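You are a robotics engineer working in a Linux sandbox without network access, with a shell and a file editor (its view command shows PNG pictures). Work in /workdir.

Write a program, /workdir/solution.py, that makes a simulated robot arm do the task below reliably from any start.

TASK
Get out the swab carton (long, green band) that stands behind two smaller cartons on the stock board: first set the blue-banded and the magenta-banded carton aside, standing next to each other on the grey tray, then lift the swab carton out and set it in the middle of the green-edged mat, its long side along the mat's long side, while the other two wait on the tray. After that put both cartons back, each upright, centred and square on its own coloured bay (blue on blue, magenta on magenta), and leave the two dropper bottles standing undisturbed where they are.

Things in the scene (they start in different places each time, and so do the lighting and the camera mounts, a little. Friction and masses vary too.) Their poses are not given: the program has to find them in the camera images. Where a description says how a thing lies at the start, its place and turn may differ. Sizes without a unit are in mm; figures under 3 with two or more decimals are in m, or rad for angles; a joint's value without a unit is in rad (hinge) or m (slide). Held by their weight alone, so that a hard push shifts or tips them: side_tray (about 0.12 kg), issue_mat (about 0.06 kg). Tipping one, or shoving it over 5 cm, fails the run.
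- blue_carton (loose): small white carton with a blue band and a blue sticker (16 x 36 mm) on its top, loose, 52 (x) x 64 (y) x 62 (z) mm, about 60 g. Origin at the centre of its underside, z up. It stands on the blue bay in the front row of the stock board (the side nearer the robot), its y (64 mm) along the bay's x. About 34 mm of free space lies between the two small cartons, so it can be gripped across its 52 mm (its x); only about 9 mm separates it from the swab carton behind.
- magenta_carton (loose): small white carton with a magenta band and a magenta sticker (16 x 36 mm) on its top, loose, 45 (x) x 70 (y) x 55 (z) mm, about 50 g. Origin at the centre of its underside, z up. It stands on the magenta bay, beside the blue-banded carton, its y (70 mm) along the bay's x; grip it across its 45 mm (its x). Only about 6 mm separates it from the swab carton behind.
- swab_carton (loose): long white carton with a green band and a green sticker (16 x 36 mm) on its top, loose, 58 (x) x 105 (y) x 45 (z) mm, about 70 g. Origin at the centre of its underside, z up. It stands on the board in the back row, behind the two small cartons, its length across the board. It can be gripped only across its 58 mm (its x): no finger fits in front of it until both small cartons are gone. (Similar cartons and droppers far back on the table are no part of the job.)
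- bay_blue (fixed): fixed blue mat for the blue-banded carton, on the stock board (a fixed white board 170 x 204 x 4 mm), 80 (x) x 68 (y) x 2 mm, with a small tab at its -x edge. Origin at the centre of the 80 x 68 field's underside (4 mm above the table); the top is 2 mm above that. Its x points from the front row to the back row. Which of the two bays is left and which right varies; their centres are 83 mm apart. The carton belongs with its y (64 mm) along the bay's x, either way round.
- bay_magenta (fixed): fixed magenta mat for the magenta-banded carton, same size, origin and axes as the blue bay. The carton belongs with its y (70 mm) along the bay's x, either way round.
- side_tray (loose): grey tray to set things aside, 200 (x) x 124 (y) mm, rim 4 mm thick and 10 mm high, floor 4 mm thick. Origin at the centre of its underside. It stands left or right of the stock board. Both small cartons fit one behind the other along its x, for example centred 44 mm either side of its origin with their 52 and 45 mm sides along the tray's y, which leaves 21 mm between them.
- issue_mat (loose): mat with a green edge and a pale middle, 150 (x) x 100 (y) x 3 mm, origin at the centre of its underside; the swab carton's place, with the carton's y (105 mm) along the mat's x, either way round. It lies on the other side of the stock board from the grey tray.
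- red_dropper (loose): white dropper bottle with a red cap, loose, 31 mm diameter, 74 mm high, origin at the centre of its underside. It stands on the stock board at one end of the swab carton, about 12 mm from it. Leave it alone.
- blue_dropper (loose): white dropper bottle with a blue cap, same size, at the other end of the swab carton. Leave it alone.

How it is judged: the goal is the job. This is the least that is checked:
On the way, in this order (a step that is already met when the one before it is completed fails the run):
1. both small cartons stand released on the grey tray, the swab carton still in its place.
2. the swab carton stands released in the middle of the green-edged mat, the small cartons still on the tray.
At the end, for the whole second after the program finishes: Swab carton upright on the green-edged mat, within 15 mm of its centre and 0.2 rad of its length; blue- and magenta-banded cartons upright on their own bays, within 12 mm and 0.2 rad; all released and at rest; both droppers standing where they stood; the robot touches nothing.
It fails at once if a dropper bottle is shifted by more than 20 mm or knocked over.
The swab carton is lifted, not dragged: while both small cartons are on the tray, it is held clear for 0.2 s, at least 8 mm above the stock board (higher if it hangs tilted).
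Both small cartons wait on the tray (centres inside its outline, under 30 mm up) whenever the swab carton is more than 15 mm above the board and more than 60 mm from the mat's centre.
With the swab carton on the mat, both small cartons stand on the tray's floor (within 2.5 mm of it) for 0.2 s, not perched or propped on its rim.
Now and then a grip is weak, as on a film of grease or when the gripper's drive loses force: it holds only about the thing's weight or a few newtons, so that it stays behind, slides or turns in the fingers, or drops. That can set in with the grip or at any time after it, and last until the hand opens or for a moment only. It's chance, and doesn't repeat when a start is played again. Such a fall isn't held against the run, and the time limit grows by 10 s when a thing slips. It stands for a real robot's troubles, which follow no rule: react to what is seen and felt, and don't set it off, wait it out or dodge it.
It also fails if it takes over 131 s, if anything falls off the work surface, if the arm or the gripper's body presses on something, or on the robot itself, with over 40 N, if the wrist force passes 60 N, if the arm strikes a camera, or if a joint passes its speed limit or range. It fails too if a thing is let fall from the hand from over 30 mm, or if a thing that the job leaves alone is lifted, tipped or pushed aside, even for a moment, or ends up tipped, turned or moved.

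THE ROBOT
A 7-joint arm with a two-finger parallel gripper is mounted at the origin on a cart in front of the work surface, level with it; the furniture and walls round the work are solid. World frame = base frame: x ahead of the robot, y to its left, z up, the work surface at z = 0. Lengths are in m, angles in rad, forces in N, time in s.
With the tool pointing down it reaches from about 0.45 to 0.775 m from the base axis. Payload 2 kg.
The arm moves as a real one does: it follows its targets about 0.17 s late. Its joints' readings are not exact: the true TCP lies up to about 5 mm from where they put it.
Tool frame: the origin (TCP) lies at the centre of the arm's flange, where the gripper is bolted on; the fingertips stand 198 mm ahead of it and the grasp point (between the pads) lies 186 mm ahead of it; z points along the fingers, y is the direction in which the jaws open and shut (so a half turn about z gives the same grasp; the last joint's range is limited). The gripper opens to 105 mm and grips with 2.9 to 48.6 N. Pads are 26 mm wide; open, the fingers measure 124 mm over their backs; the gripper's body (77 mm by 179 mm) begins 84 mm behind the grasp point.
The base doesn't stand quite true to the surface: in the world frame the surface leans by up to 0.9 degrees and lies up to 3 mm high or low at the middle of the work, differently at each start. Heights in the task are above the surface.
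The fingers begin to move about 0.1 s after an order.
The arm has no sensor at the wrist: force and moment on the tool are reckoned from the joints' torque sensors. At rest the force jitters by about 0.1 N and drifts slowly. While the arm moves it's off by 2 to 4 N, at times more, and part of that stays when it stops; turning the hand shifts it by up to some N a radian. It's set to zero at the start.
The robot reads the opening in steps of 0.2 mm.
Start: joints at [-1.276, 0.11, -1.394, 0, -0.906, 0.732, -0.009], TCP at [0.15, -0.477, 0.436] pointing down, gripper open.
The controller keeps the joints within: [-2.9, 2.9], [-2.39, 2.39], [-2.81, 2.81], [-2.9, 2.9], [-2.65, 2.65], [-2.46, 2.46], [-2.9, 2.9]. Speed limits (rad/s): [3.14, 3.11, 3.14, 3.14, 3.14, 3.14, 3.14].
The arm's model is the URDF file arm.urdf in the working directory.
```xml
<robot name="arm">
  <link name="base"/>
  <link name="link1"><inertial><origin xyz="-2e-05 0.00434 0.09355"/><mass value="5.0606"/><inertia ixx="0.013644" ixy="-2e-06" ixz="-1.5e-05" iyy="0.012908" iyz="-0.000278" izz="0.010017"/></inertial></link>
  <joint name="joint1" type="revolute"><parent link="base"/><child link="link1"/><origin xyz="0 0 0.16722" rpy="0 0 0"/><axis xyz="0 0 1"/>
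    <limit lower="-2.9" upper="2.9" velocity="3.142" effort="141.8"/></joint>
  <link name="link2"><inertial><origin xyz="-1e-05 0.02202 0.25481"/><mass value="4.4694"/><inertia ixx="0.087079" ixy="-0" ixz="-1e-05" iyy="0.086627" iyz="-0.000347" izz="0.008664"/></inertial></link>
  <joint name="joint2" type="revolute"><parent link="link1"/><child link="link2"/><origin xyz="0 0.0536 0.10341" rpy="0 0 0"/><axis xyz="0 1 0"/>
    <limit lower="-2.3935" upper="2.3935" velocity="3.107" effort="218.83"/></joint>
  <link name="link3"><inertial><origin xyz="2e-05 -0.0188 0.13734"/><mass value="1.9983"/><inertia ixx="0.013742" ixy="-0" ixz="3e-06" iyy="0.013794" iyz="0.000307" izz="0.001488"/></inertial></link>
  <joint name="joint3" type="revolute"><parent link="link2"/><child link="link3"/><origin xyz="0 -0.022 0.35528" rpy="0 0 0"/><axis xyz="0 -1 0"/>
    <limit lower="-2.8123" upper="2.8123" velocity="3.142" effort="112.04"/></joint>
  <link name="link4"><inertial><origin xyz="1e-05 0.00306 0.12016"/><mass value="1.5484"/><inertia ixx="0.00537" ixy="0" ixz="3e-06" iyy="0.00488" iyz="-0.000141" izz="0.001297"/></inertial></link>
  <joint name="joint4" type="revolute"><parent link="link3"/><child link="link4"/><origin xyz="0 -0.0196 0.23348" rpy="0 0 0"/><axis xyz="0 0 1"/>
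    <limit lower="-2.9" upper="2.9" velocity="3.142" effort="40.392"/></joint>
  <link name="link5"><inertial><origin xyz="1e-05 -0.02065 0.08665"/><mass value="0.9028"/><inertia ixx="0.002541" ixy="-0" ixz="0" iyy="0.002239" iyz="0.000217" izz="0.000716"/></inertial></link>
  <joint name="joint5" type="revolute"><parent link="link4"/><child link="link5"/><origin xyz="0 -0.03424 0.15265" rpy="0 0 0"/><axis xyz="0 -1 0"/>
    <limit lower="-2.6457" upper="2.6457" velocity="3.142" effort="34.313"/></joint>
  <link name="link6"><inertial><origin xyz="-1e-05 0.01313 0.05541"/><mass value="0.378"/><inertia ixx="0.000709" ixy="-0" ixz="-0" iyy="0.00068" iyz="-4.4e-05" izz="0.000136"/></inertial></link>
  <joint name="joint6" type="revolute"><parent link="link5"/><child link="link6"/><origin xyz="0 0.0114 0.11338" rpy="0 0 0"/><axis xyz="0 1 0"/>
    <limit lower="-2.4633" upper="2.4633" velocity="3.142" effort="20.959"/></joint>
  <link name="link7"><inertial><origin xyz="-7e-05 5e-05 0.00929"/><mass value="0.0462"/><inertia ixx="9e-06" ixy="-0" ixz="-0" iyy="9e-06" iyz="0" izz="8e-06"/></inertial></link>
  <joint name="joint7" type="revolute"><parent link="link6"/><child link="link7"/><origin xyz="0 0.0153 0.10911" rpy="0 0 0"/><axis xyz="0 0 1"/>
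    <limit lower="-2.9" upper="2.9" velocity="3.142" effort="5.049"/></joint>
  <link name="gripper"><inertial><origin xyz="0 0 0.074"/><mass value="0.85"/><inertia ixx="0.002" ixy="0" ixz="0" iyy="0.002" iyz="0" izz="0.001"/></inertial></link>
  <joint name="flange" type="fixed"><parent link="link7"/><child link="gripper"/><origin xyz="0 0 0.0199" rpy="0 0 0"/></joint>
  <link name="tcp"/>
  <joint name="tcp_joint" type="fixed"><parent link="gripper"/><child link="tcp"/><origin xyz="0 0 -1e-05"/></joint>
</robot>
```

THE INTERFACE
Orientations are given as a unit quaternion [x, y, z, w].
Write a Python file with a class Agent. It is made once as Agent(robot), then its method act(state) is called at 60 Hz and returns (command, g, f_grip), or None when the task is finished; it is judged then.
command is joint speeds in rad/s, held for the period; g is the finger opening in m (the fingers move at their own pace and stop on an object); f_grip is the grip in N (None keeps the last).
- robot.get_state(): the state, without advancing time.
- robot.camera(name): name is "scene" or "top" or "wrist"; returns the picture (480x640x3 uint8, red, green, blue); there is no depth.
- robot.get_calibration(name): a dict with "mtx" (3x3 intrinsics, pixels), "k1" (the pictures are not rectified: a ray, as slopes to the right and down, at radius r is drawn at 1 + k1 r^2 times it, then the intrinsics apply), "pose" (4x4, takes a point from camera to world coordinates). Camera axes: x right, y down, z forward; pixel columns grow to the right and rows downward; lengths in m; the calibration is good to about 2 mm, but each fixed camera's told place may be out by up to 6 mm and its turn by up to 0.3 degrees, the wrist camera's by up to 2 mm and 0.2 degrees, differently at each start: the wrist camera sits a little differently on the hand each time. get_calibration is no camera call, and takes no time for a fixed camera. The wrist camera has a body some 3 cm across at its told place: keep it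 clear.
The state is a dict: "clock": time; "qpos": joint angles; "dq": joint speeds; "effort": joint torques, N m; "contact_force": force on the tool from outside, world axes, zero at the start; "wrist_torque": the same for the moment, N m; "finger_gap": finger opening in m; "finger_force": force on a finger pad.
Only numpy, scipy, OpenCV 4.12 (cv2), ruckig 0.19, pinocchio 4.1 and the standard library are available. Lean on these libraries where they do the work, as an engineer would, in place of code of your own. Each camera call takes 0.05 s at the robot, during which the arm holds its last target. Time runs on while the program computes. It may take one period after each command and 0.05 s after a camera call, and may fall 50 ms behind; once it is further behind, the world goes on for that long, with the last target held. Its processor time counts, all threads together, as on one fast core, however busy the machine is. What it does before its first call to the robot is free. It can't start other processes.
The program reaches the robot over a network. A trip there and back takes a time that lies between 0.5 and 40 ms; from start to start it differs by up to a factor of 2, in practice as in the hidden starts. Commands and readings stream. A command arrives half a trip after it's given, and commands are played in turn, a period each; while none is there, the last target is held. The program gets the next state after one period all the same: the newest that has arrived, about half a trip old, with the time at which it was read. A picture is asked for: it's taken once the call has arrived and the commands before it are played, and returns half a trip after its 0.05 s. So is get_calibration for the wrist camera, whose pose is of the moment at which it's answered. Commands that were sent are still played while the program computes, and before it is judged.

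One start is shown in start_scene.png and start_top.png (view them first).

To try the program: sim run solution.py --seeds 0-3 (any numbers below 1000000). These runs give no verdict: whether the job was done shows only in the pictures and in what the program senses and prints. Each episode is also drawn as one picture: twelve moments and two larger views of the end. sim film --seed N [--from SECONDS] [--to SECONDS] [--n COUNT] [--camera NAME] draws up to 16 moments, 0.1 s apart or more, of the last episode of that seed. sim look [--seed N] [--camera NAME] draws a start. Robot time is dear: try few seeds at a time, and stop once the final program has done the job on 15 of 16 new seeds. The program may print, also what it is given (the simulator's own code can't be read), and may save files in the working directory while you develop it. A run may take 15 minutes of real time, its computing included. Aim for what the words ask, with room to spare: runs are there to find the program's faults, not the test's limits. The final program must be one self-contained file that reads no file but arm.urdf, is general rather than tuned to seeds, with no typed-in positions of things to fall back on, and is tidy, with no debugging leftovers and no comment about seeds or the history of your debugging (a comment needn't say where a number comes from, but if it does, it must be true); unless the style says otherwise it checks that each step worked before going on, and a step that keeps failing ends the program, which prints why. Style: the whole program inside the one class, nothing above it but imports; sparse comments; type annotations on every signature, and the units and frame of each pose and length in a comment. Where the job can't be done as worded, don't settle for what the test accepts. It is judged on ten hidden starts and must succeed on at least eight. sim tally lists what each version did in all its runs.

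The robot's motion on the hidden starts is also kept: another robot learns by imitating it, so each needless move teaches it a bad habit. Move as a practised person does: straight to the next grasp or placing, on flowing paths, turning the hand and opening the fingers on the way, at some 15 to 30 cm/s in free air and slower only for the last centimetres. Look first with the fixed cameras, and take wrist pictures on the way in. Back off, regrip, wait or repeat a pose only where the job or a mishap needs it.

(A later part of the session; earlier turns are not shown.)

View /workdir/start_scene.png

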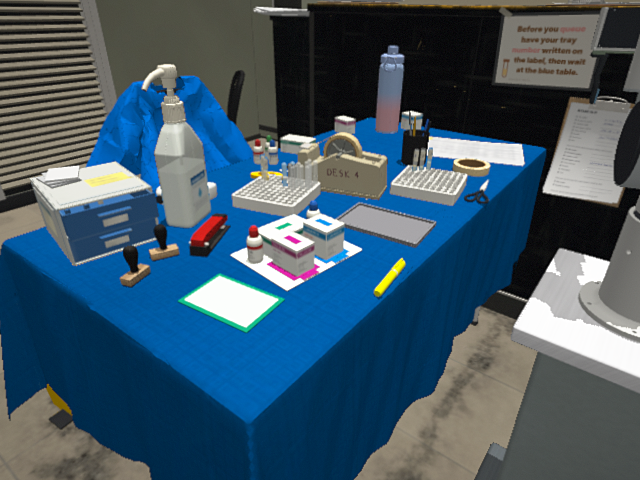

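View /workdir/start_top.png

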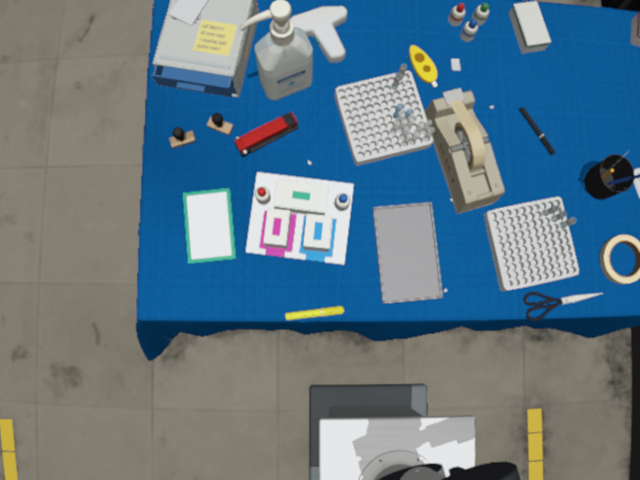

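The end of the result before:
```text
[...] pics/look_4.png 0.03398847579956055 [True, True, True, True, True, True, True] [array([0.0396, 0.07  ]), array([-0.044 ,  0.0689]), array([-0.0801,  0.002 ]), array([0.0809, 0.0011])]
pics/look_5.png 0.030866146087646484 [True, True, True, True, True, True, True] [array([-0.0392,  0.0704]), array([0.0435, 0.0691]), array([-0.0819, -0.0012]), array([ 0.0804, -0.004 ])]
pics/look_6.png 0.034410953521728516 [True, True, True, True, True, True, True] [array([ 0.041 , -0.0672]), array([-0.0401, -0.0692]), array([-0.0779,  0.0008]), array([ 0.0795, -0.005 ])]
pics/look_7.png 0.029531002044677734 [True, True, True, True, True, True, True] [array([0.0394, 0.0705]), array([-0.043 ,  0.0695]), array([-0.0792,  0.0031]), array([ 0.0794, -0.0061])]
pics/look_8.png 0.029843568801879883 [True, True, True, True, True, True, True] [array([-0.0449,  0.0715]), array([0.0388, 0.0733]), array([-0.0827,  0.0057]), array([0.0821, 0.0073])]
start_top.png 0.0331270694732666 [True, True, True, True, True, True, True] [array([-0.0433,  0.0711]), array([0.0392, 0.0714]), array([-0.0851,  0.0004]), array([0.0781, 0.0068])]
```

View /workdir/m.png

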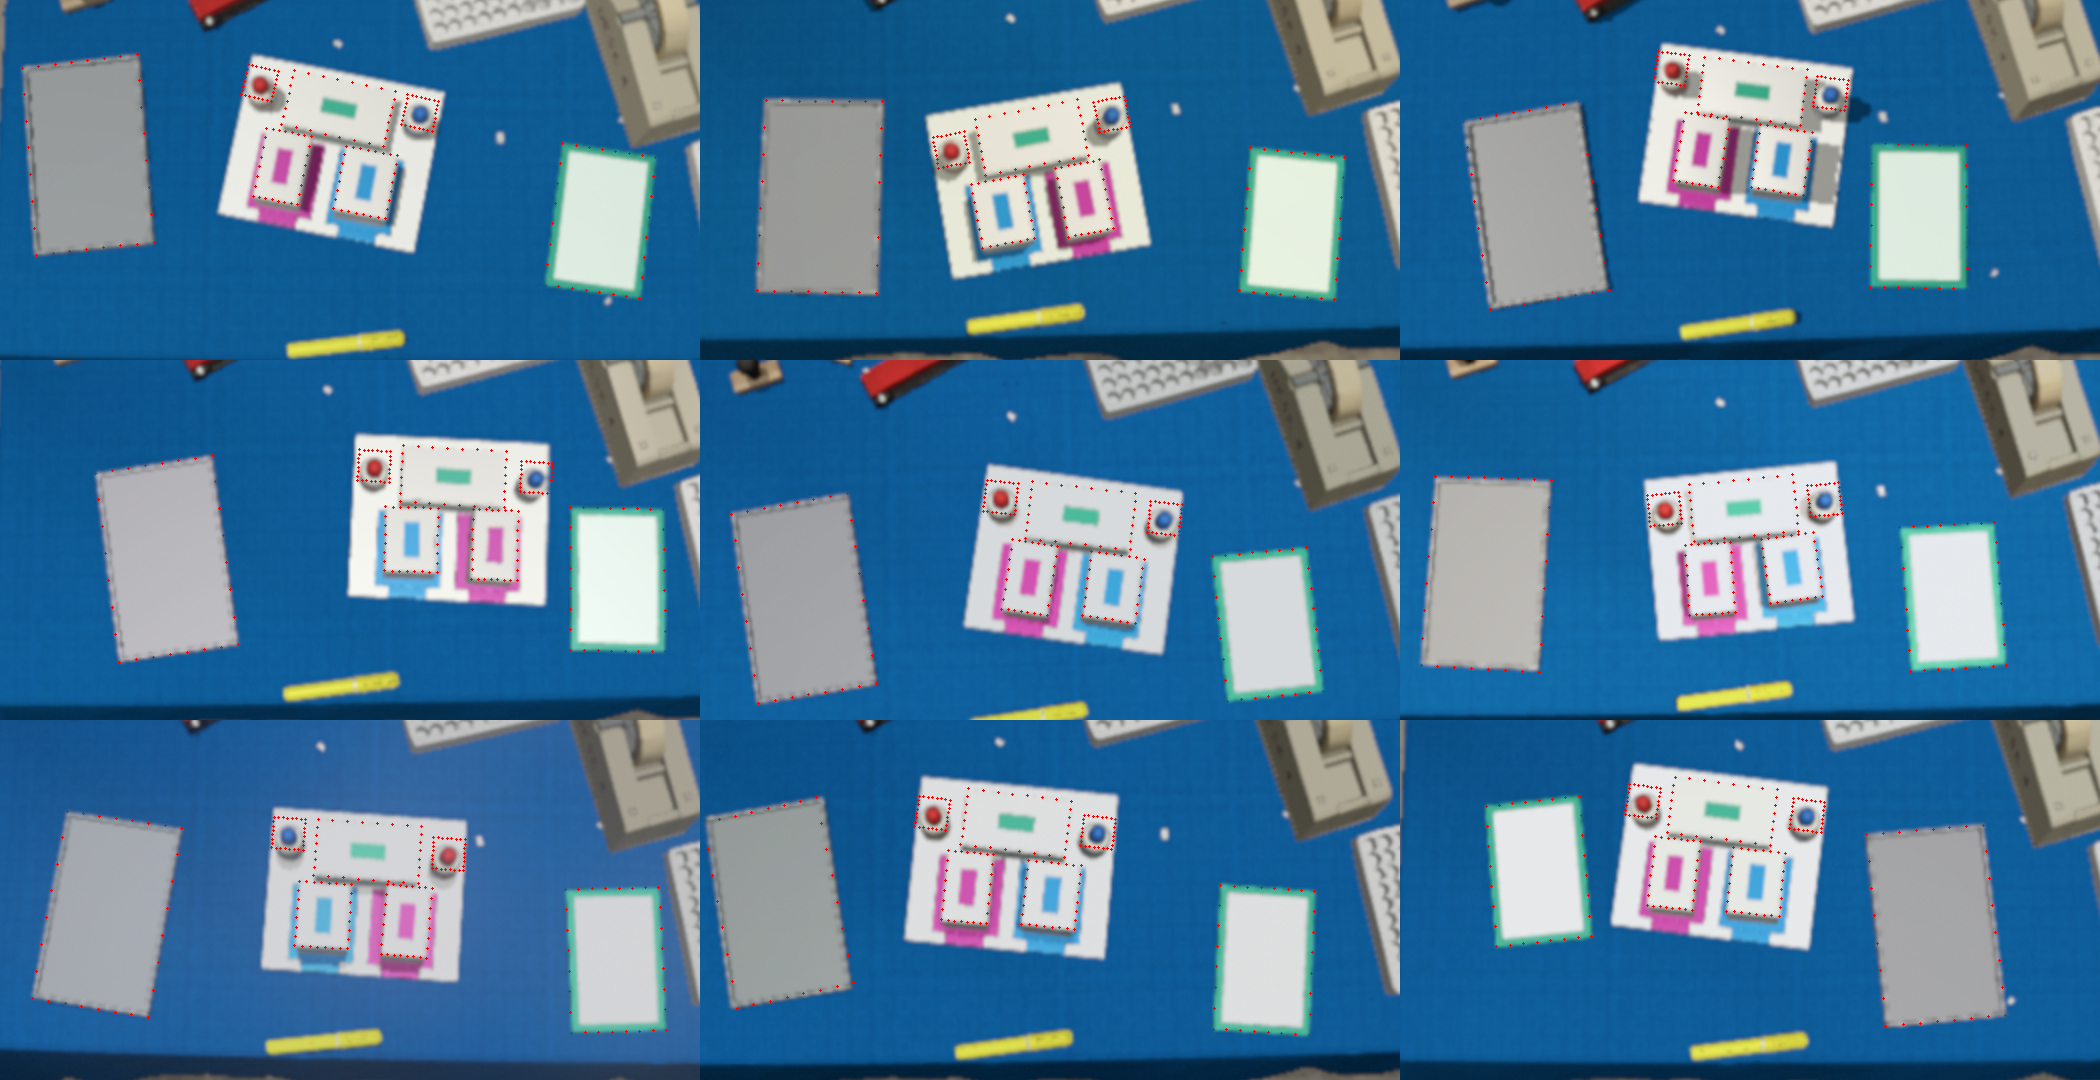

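```bash
cd /workdir; cat > job.txt <<'E'
    # ---- The job: generators that yield once per control period ----

    def job(self) -> Steps:
        self.survey()
        near, far = sorted(("blue", "magenta"), key=lambda name: self.apart(self.cartons[name], self.places["tray"]))
        yield from self.transfer(near, "tray", self.TRAY_SLOT)
        yield from self.transfer(far, "tray", -self.TRAY_SLOT)
        yield from self.transfer("green", "mat")
        yield from self.transfer(far, far)
        yield from self.transfer(near, near)
        self.rise()
        yield from self.follow()

    def survey(self) -> None:
        for _ in range(self.TRIES):
            view = self.look("top")
            self.cartons = {name: self.find_carton(view, name, self.BOARD_TOP + size[2], (0, 1, 3))
                            for name, size in self.CARTONS.items()}
            self.places = {"tray": self.find_flat(view, self.plain_grey_mask(view), "tray"),
                           "mat": self.find_flat(view, self.hue_mask(view, "green"), "mat")}
            missing = [name for name, pose in (self.cartons | self.places).items() if pose is None]
            if not missing:
                break
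        else:
            raise self.Failure(f"not found in the top view: {', '.join(missing)}")
        self.droppers = [self.find_dropper(view, end) for end in (-1, 1)]
        for name in ("blue", "magenta"):
            self.places[name] = self.cartons[name] - self.UP * self.CARTONS[name][2]

    def register(self, view: dict) -> None:
        """Shifts what the top camera found onto what the wrist camera sees."""
        seen = {name: self.find_carton(view, name, pose[2]) for name, pose in self.cartons.items()}
        shifts = [pose[:3] - self.cartons[name][:3] for name, pose in seen.items() if pose is not None]
        if shifts:
            for pose in [*self.cartons.values(), *self.places.values(), *self.droppers]:
                pose[:3] += np.median(shifts, axis=0)
            self.registered = True

    def refine_place(self, view: dict, place: str) -> None:
        pose = self.fit(view, self.places[place], self.PLACES[place], place, 0.008)
        if pose is not None:
            self.places[place] = pose

    def goal(self, name: str, place: str, slot: float) -> np.ndarray:
        """World pose of a carton standing on a place, `slot` [m] along the place's x."""
        sunk = self.PLACES["tray"][2] - self.TRAY_FLOOR if place == "tray" else 0.0
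        return self.shifted(self.places[place], (slot, 0.0, self.CARTONS[name][2] - sunk))

    def transfer(self, name: str, place: str, slot: float = 0.0) -> Steps:
        for _ in range(self.TRIES):
            try:
                yield from self.reach(name, self.goal(name, place, slot))
                yield from self.grip(name)
                yield from self.carry(name, place, slot)
                yield from self.release(name, self.goal(name, place, slot))
                return
            except self.Failure as failure:
                print(f"{name} carton: {failure}")
                raise

    def travel_height(self) -> float:
        """World height [m] of the grasp point at which the fingers clear everything on the board."""
        return self.droppers[0][2] + self.HEADROOM + self.FINGERTIP

    def rise(self) -> None:
        if self.target()[2] < self.travel_height():
            self.move([self.at_height(self.target(), self.travel_height())])

    def reach(self, name: str, goal: np.ndarray) -> Steps:
        """Brings the open fingers round a carton that is bound for the world pose `goal`."""
        self.rise()
        yield from self.follow(0.38)
        self.opening = self.CARTONS[name][1] + self.JAW_ROOM
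        start = self.target()
        above = self.at_height(self.facing(self.cartons[name], goal[3]), self.travel_height())
        # The path bows round the base and keeps its height until late.
        bow = self.at_height((start + above) / 2, start[2])
        bow[:2] *= max(1.0, 2 * self.INNER_REACH / np.linalg.norm(bow[:2]) - 1)
        self.move([bow, above], overlap=np.inf)
        if not self.registered:
            yield from self.follow(0.65)
            self.register(self.look("wrist"))
            self.move([self.at_height(self.facing(self.cartons[name], above[3]), self.travel_height())], overlap=np.inf)
        yield from self.follow(0.25)
        view = self.look("wrist")
        seen = self.find_carton(view, name, self.cartons[name][2])
        if seen is None:
            raise self.Failure("not seen under the hand")
        self.cartons[name] = self.facing(seen, above[3])
        if name == "green":
            self.refine_place(view, "blue")
            self.refine_place(view, "magenta")
        self.move([self.at_height(self.cartons[name], self.target()[2])], overlap=np.inf)
        self.move([self.cartons[name] - self.UP * self.GRASP_DEPTH], 0.16, overlap=0.3)
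        yield from self.follow()

    def grip(self, name: str) -> Steps:
        width = self.CARTONS[name][1]
        self.opening = width - 0.015
        if not (yield from self.wait(lambda: self.holds(name) and self.state["finger_force"] > self.GRIP / 2, 1.0)):
            raise self.Failure("the fingers got no firm hold")

    def holds(self, name: str) -> bool:
        return abs(self.state["finger_gap"] - self.CARTONS[name][1]) < 0.005

    def carry(self, name: str, place: str, slot: float) -> Steps:
        lift = self.UP * (self.CARRY_LIFT - self.GRASP_DEPTH)
        route = self.plan_route(name, self.cartons[name] + lift, self.goal(name, place, slot) + lift)
        self.move([route[0]])
        self.move(list(route[1:]), overlap=0.22)
        yield from self.follow(0.25)
        view = self.look("wrist")
        self.refine_place(view, place)
        held = self.find_carton(dict(view, pose=self.mount), name, self.GRASP_DEPTH, (0, 1, 2, 3, 4))
        if held is None:
            raise self.Failure("not seen in the fingers")
        down = self.goal(name, place, slot) - self.UP * self.GRASP_DEPTH
        self.move([self.at_height(down, self.target()[2])], overlap=np.inf)
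        self.move([down + self.UP * 0.012], 0.16, overlap=0.3)
        self.move([down - self.UP * 0.012], 0.02, overlap=0.2)
        yield from self.follow(1.0)
        base = self.state["contact_force"][2]
        yield from self.wait(lambda: self.state["contact_force"][2] > base + 4, 1.3)
        self.origin, self.strokes = self.target(self.time), []

    def release(self, name: str, goal: np.ndarray) -> Steps:
        self.opening = self.CARTONS[name][1] + self.JAW_ROOM
        yield from self.wait(lambda: self.state["finger_gap"] > self.opening - 0.012, 1.0)
        seen = self.find_carton(self.look("wrist"), name, goal[2])
        self.cartons[name] = self.facing(seen, goal[3])

    def clearance(self, name: str, poses: np.ndarray) -> np.ndarray:
        """Level distance [m] from a gripped carton at each world pose to the other loose things."""
        others = [(pose, self.CARTONS[other]) for other, pose in self.cartons.items() if other != name]
        points = np.vstack([self.outline(size, 4, 1.0)[0] @ self.frame_of(pose)[:3, :3].T + pose[:3]
                            for pose, size in others] + [pose[:3] for pose in self.droppers])
        radii = np.r_[np.zeros(len(points) - 2), [self.DROPPER[0] / 2] * 2]
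        local = ((points[:, :2] @ [1, 1j]) - (poses[..., None, :2] @ [1, 1j])) * np.exp(-1j * poses[..., 3:4])
        along, across = np.abs(local.real), np.abs(local.imag) - self.CARTONS[name][1] / 2
        carton = np.maximum(along - self.CARTONS[name][0] / 2, across)
        fingers = np.maximum(along, across) - 0.014
        return (np.minimum(carton, fingers) - radii).min(axis=-1)

    def plan_route(self, name: str, start: np.ndarray, end: np.ndarray) -> np.ndarray:
        """Bezier control poses (world) of a short, low carry that passes round the other things."""
        homeward = np.r_[-start[:2] / np.linalg.norm(start[:2]), 0.0, 0.0, 0.0]
        bows = (0.0, 0.03, 0.06, 0.10, 0.15)  # m towards the base
        shapes = product((0.1, 0.33), bows, (0.67, 0.9), bows)
        routes = np.array([[start, start + a * (end - start) + out * homeward,
                            start + b * (end - start) + back * homeward, end] for a, out, b, back in shapes])
        paths = self.bezier(routes.swapaxes(0, 1), 25)
        room = self.clearance(name, paths)
        steps = np.linalg.norm(np.diff(paths[..., :2], axis=0), axis=2)
        # The room asked for grows from what there is at either end to 22 mm.
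        wanted = np.minimum(room[0] + 0.1 * self.apart(paths, start), room[-1] + 0.1 * self.apart(paths, end))
        lack = (np.minimum(wanted, 0.022) - room).clip(0).max(axis=0)
        best = np.argmin(steps.sum(axis=0) + 20 * lack)
        return routes[best]
E
python3 - <<'E'
s=open('solution.py').read()
s=s.replace("    #JOB\n",open('job.txt').read())
s=s.replace('''    BAY = (0.080, 0.068, 0.002)
    TRAY = (0.200, 0.124, 0.010)
    MAT = (0.150, 0.100, 0.003)
''','''    PLACES = {"blue": (0.080, 0.068, 0.002), "magenta": (0.080, 0.068, 0.002),
              "tray": (0.200, 0.124, 0.010), "mat": (0.150, 0.100, 0.003)}
''')
s=s.replace('''mask: np.ndarray, size: tuple, kind: str) -> np.ndarray | None:
        for rough''','''mask: np.ndarray, place: str) -> np.ndarray | None:
        size = self.PLACES[place]
        for rough''').replace("size, kind, 0.012)","size, place, 0.012)")
s=s.replace('''        self.droppers: list''','''        self.places: dict[str, np.ndarray] = {}  # world poses
        self.registered = False
        self.droppers: list''')
s=s.replace("    SPEED =","    INNER_REACH = 0.45  # m from the base axis\n    SPEED =")
s=s.replace('''    def shifted(''','''    @staticmethod
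    def at_height(pose: np.ndarray, height: float) -> np.ndarray:
        return np.array([*pose[:2], height, *pose[3:]])

    @staticmethod
    def apart(poses: np.ndarray, other: np.ndarray) -> np.ndarray:
        """Level distance [m] between poses."""
        return np.linalg.norm((poses - other)[..., :2], axis=-1)

    def shifted(''')
open('solution.py','w').write(s)
E
cat > wrap.txt <<'E'

import pickle, time as _t
np.set_printoptions(precision=4,suppress=True,linewidth=200)
Base=Agent
class Agent(Base):
    def __init__(s,r):
        s.log=[];s.views=[];s.ev=[];super().__init__(r)
    def say(s,*a): s.ev.append(f"{s.state['clock']:.2f} "+" ".join(map(str,a)))
    def look(s,c):
        t=s.state['clock'];v=super().look(c);s.views.append(dict(v,cam=c,t0=t,hist=list(s.history),mount=s.mount,cartons={k:np.copy(p) for k,p in s.cartons.items()},places={k:np.copy(p) for k,p in s.places.items()}));s.say('look',len(s.views)-1,c,round(s.state['clock']-t,3));return v
    def find_carton(s,v,n,*a,**k):
        p=super().find_carton(v,n,*a,**k);s.say('  carton',n,p);return p
    def refine_place(s,v,p):
        o=s.places[p].copy();super().refine_place(v,p);s.say('  place',p,s.places[p]-o)
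    def plan_route(s,n,*a):
        t=_t.process_time();r=super().plan_route(n,*a);s.say('route',round(_t.process_time()-t,3),(s.clearance(n,s.bezier(r,12))*1000).round());return r
    def fault(s,o): return o
    def act(s,st):
        t=_t.process_time()
        try: o=super().act(st)
        except Exception:
            import traceback;print(traceback.format_exc());o=None
        if o is not None: o=s.fault(o)
        s.log.append(dict(st,tgt=s.target(s.time),hand=s.pose_of(s.hand_frame(st['qpos'])),g=s.opening,cpu=_t.process_time()-t))
        if o is None:
            k=int(s.views[0]['image'].sum())%100000;print('log',k)
            pickle.dump((s.log,s.views,s.ev),open(f'data/r_{k}.pkl','wb'))
        return o
E
cat solution.py wrap.txt > dev.py; sim run dev.py --seeds 0; python3 -c "
import pickle,glob
print('\n'.join(pickle.load(open(glob.glob('data/r_*')[0],'rb'))[2]))"; python3 -c "import matplotlib"
```

```text
seed 0: ran (7.35 s)
  peaks (forces smoothed over 0.04 s; joint_speed as a share of its limit): {'wrist_N': 5.02, 'joint_speed': 0.4}
  printed:
    magenta carton: not seen in the fingers
    Stopped: not seen in the fingers
    log 99733
seed 0 drawn, picture: /workdir/pics/film_3_0.png
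1 run
0.06 look 0 top 0.058
0.06   carton blue [ 0.5258  0.1513  0.066  -0.189  -0.    ]
0.06   carton magenta [ 0.543   0.2343  0.059  -0.1879 -0.    ]
0.06   carton green [0.6045 0.1782 0.049  1.3535 0.    ]
3.04 look 1 wrist 0.05
3.04   carton blue None
3.04   carton magenta [ 0.5337  0.2373  0.0619 -0.1809 -0.    ]
3.04   carton green [0.596  0.1816 0.0495 1.3654 0.    ]
3.50 look 2 wrist 0.058
3.50   carton magenta [ 0.5334  0.2385  0.0613 -0.1785 -0.    ]
4.55 route 0.004 [  8.  12.  11.  25.  21.  33.  58.  81. 101. 118. 130. 138.]
6.05 look 3 wrist 0.05
6.05   place tray [0. 0. 0. 0. 0.]
6.05   carton magenta None
Traceback (most recent call last):
  File "<string>", line 1, in <module>
    import matplotlib
ModuleNotFoundError: No module named 'matplotlib'
```

```bash
cd /workdir; cat > v.py <<'E'
import pickle,sys,cv2,numpy as np
L,V,E=pickle.load(open(f'data/r_{sys.argv[1]}.pkl','rb'))
idx=list(map(int,sys.argv[2:])) or range(len(V))
I=[V[i]['image'][...,::-1] for i in idx]
while len(I)%3: I.append(I[0]*0)
cv2.imwrite('m.png',np.vstack([np.hstack(I[i:i+3]) for i in range(0,len(I),3)]))
E
cat > l.py <<'E'
import pickle,sys,numpy as np
np.set_printoptions(precision=1,suppress=True,linewidth=200)
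L,V,E=pickle.load(open(f'data/r_{sys.argv[1]}.pkl','rb'))
if len(sys.argv)==2: print('\n'.join(E))
else:
  for s in [s for s in L if float(sys.argv[2])<=s['clock']<=float(sys.argv[3])][::int(sys.argv[4])]:
    print(f"{s['clock']:.3f}",s['tgt'][:3]*1e3,s['hand'][:3]*1e3,s['contact_force'],f"g {s['g']*1e3:.0f} {s['finger_gap']*1e3:.1f} {s['finger_force']:.1f} cpu {s['cpu']*1e3:.0f}")
E
python3 v.py 99733 1 2 3; python3 l.py 99733 2.7 6.1 3
```

View /workdir/m.png

View /workdir/pics/film_3_0.png

```text
2.708 [510.9  61.2 165.3] [494.4  15.3 179.3] [-5.8 -2.5 -1. ] g 67 67.0 0.0 cpu 0
2.758 [514.4  73.9 161.7] [498.5  27.8 176. ] [-5.6 -2.4 -0.7] g 67 67.0 0.0 cpu 0
2.808 [517.7  86.7 158. ] [502.5  40.5 172.6] [-6.2 -2.7 -0.6] g 67 67.0 0.0 cpu 0
2.858 [520.8  99.6 154.3] [506.2  53.1 169.2] [-6.7 -2.8 -0.1] g 67 67.0 0.0 cpu 0
2.908 [523.7 112.4 150.5] [509.8  65.8 165.7] [-5.4 -3.2 -0.1] g 67 67.0 0.0 cpu 0
2.958 [526.5 125.3 146.7] [513.2  78.5 162.1] [-5.5 -2.4  0.6] g 67 67.0 0.0 cpu 0
3.058 [529.  138.2 142.8] [519.5 104.  154.8] [-4.1 -1.7 -0.9] g 67 67.0 0.0 cpu 0
3.108 [530.9 151.3 138.9] [521.9 115.2 151.4] [-4.7 -1.3 -1. ] g 67 67.0 0.0 cpu 0
3.158 [531.7 164.8 135.2] [523.5 124.2 148.5] [-5.9 -3.8 -1.2] g 67 67.0 0.0 cpu 0
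3.208 [531.5 178.5 131.6] [525.4 133.7 145.9] [-6.2 -4.2 -0.5] g 67 67.0 0.0 cpu 0
3.258 [531. 192. 128.] [527.3 144.6 142.9] [-5.8 -3.5  0.5] g 67 67.0 0.0 cpu 0
3.308 [531.  204.2 124.5] [528.6 156.8 139.6] [-6.3 -3.7 -0.4] g 67 67.0 0.0 cpu 0
3.358 [531.7 214.5 121.3] [529.1 169.7 136. ] [-7.3 -4.  -0.1] g 67 67.0 0.0 cpu 0
3.408 [532.6 222.7 118.6] [529.1 182.7 132.4] [-7.9 -3.1 -0.2] g 67 67.0 0.0 cpu 0
3.517 [533.2 229.  116.5] [529.3 207.7 125.2] [-8.  -1.5 -0.1] g 67 67.0 0.0 cpu 0
3.567 [533.5 233.8 114.5] [529.8 215.7 122.6] [-8.1 -2.  -0.2] g 67 67.0 0.0 cpu 0
3.617 [533.5 236.9 111.8] [530.5 221.4 120.7] [-8.  -3.2 -1. ] g 67 67.0 0.0 cpu 0
3.667 [533.4 238.2 107.8] [531.5 226.1 119. ] [-7.8 -3.3 -0.6] g 67 67.0 0.0 cpu 0
3.717 [533.4 238.5 102. ] [532.6 230.4 117.1] [-7.6 -2.9 -0.7] g 67 67.0 0.0 cpu 0
3.767 [533.4 238.5  94.9] [533.5 233.9 114.5] [-7.5 -2.9 -0. ] g 67 67.0 0.0 cpu 0
3.817 [533.4 238.5  87. ] [534.8 236.6 111.6] [-7.6 -3.3  0.2] g 67 67.0 0.0 cpu 0
3.867 [533.4 238.5  79. ] [537.  238.7 108.2] [-7.9 -2.9  1. ] g 67 67.0 0.0 cpu 1
3.917 [533.4 238.5  71. ] [537.9 239.6 102.5] [-7.2 -1.9  1.1] g 67 67.0 0.0 cpu 0
3.967 [533.4 238.5  63.2] [537.6 239.6  95.1] [-7.7 -1.9  0.9] g 67 67.0 0.0 cpu 0
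4.017 [533.4 238.5  56.2] [537.1 239.5  87. ] [-7.9 -0.9  1.2] g 67 67.0 0.0 cpu 0
4.067 [533.4 238.5  50.8] [536.8 239.3  78.9] [-7.6 -0.8  1.4] g 67 67.0 0.0 cpu 0
4.117 [533.4 238.5  47.4] [536.6 239.3  71.2] [-6.8 -1.8  0.8] g 67 67.0 0.0 cpu 0
4.167 [533.4 238.5  45.8] [536.4 239.2  64. ] [-7.1 -1.1  0.6] g 67 67.0 0.0 cpu 0
4.217 [533.4 238.5  45.3] [536.  239.   57.8] [-6.  -1.   0.7] g 67 67.0 0.0 cpu 0
4.267 [533.4 238.5  45.3] [535.4 238.7  53. ] [-5.9 -1.8  0.3] g 30 67.0 0.0 cpu 0
4.317 [533.4 238.5  45.3] [534.9 238.5  49.8] [-6.2 -1.4 -0.3] g 30 67.0 0.0 cpu 0
4.367 [533.4 238.5  45.3] [534.6 238.4  48.1] [-6.7 -1.8 -0.5] g 30 67.0 0.0 cpu 0
4.417 [533.4 238.5  45.3] [534.7 238.4  47.4] [-6.7 -1.7 -0.2] g 30 63.2 0.0 cpu 0
4.467 [533.4 238.5  45.3] [534.8 238.6  47.2] [-6.8 -1.9 -0.2] g 30 56.3 0.0 cpu 0
4.517 [533.4 238.5  45.3] [534.7 238.9  47.1] [-7.  -2.3  0.2] g 30 48.2 0.2 cpu 0
4.567 [533.4 238.5  45.3] [534.7 239.   47.1] [-6.6 -3.5  2.7] g 30 44.9 20.0 cpu 0
4.617 [533.4 238.5  45.9] [534.7 239.1  47.1] [-7.  -3.9  3.2] g 30 44.9 20.0 cpu 0
4.667 [533.4 238.5  47.7] [534.7 239.   47.1] [-6.9 -3.9  3.9] g 30 44.9 20.0 cpu 0
4.717 [533.4 238.5  51.3] [534.7 239.   47.1] [-6.9 -3.6  4.1] g 30 44.9 20.0 cpu 0
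4.767 [533.4 238.5  56.8] [534.7 239.   47.1] [-7.  -3.8  4. ] g 30 44.9 20.0 cpu 0
4.817 [533.4 238.5  63.3] [534.6 239.   47.1] [-4.  -1.8  4.1] g 30 44.9 20.0 cpu 1
4.867 [533.4 238.5  70.1] [532.9 238.3  47.2] [-5.4 -1.9 -1.2] g 30 44.9 20.0 cpu 0
4.917 [533.4 238.5  76.5] [529.9 237.   49.1] [-6.1 -1.6 -3.5] g 30 44.9 20.0 cpu 0
4.967 [533.4 238.6  81.8] [529.  236.6  54. ] [-7.5 -2.  -4.4] g 30 44.9 20.0 cpu 0
5.017 [533.4 239.3  85.2] [530.  237.   61.3] [-7.9 -2.1 -4. ] g 30 44.9 20.0 cpu 0
5.067 [533.2 241.3  86.8] [531.7 237.8  69.4] [-7.1 -2.6 -2.7] g 30 44.9 20.0 cpu 0
5.117 [533.1 245.2  87.2] [533.2 238.6  76.7] [-7.7 -2.7 -2.1] g 30 44.9 20.0 cpu 0
5.167 [533.2 251.   87.2] [534.1 239.8  82.1] [-8.  -3.9 -1.5] g 30 44.9 20.0 cpu 0
5.217 [533.8 258.8  87.2] [534.3 241.7  85.4] [-7.8 -4.3 -0.9] g 30 44.9 20.0 cpu 0
5.267 [535.2 268.5  87.2] [534.3 244.8  87.9] [-7.6 -5.  -1.3] g 30 44.9 20.0 cpu 0
5.317 [537.3 279.9  87.2] [534.6 249.9  90.2] [-7.4 -4.7 -1.9] g 30 44.9 20.0 cpu 0
5.367 [540.4 292.5  87.1] [535.4 256.8  91.4] [-7.7 -4.4 -0.6] g 30 44.9 20.0 cpu 0
5.417 [544.  305.7  87.1] [536.4 265.4  91.6] [-8.1 -4.7 -1. ] g 30 44.9 20.0 cpu 0
5.467 [548.  318.7  87.1] [538.  275.5  91.5] [-8.2 -4.6 -0.7] g 30 44.9 20.0 cpu 0
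5.517 [552.3 331.7  87. ] [540.3 287.   91.3] [-7.9 -5.4 -1.2] g 30 44.9 20.0 cpu 0
5.567 [556.9 344.6  87. ] [543.4 299.4  91.2] [-8.1 -4.8 -1.3] g 30 44.9 20.0 cpu 0
5.617 [561.7 357.5  86.9] [547.  312.2  91.1] [-8.9 -4.2 -0.9] g 30 44.9 20.0 cpu 0
5.667 [566.7 370.3  86.9] [551.  325.2  91.1] [-7.3 -4.7 -0.8] g 30 44.9 20.0 cpu 0
5.717 [571.8 383.   86.9] [555.2 338.1  91. ] [-7.1 -5.2 -1.7] g 30 44.9 20.0 cpu 0
5.767 [577.  395.7  86.8] [559.8 351.   91. ] [-8.3 -4.3 -1.1] g 30 44.9 20.0 cpu 0
5.817 [582.1 407.9  86.8] [564.5 363.9  91. ] [-8.6 -3.8 -1.4] g 30 44.9 20.0 cpu 0
5.867 [586.8 419.   86.8] [569.5 376.7  91. ] [-7.5 -4.1 -0.8] g 30 44.9 20.0 cpu 0
5.917 [590.9 428.5  86.8] [574.5 389.3  91. ] [-7.8 -5.8 -1.1] g 30 44.9 20.0 cpu 0
5.967 [594.1 436.1  86.7] [579.6 401.6  91. ] [-7.9 -5.5 -0.6] g 30 44.9 20.0 cpu 0
```

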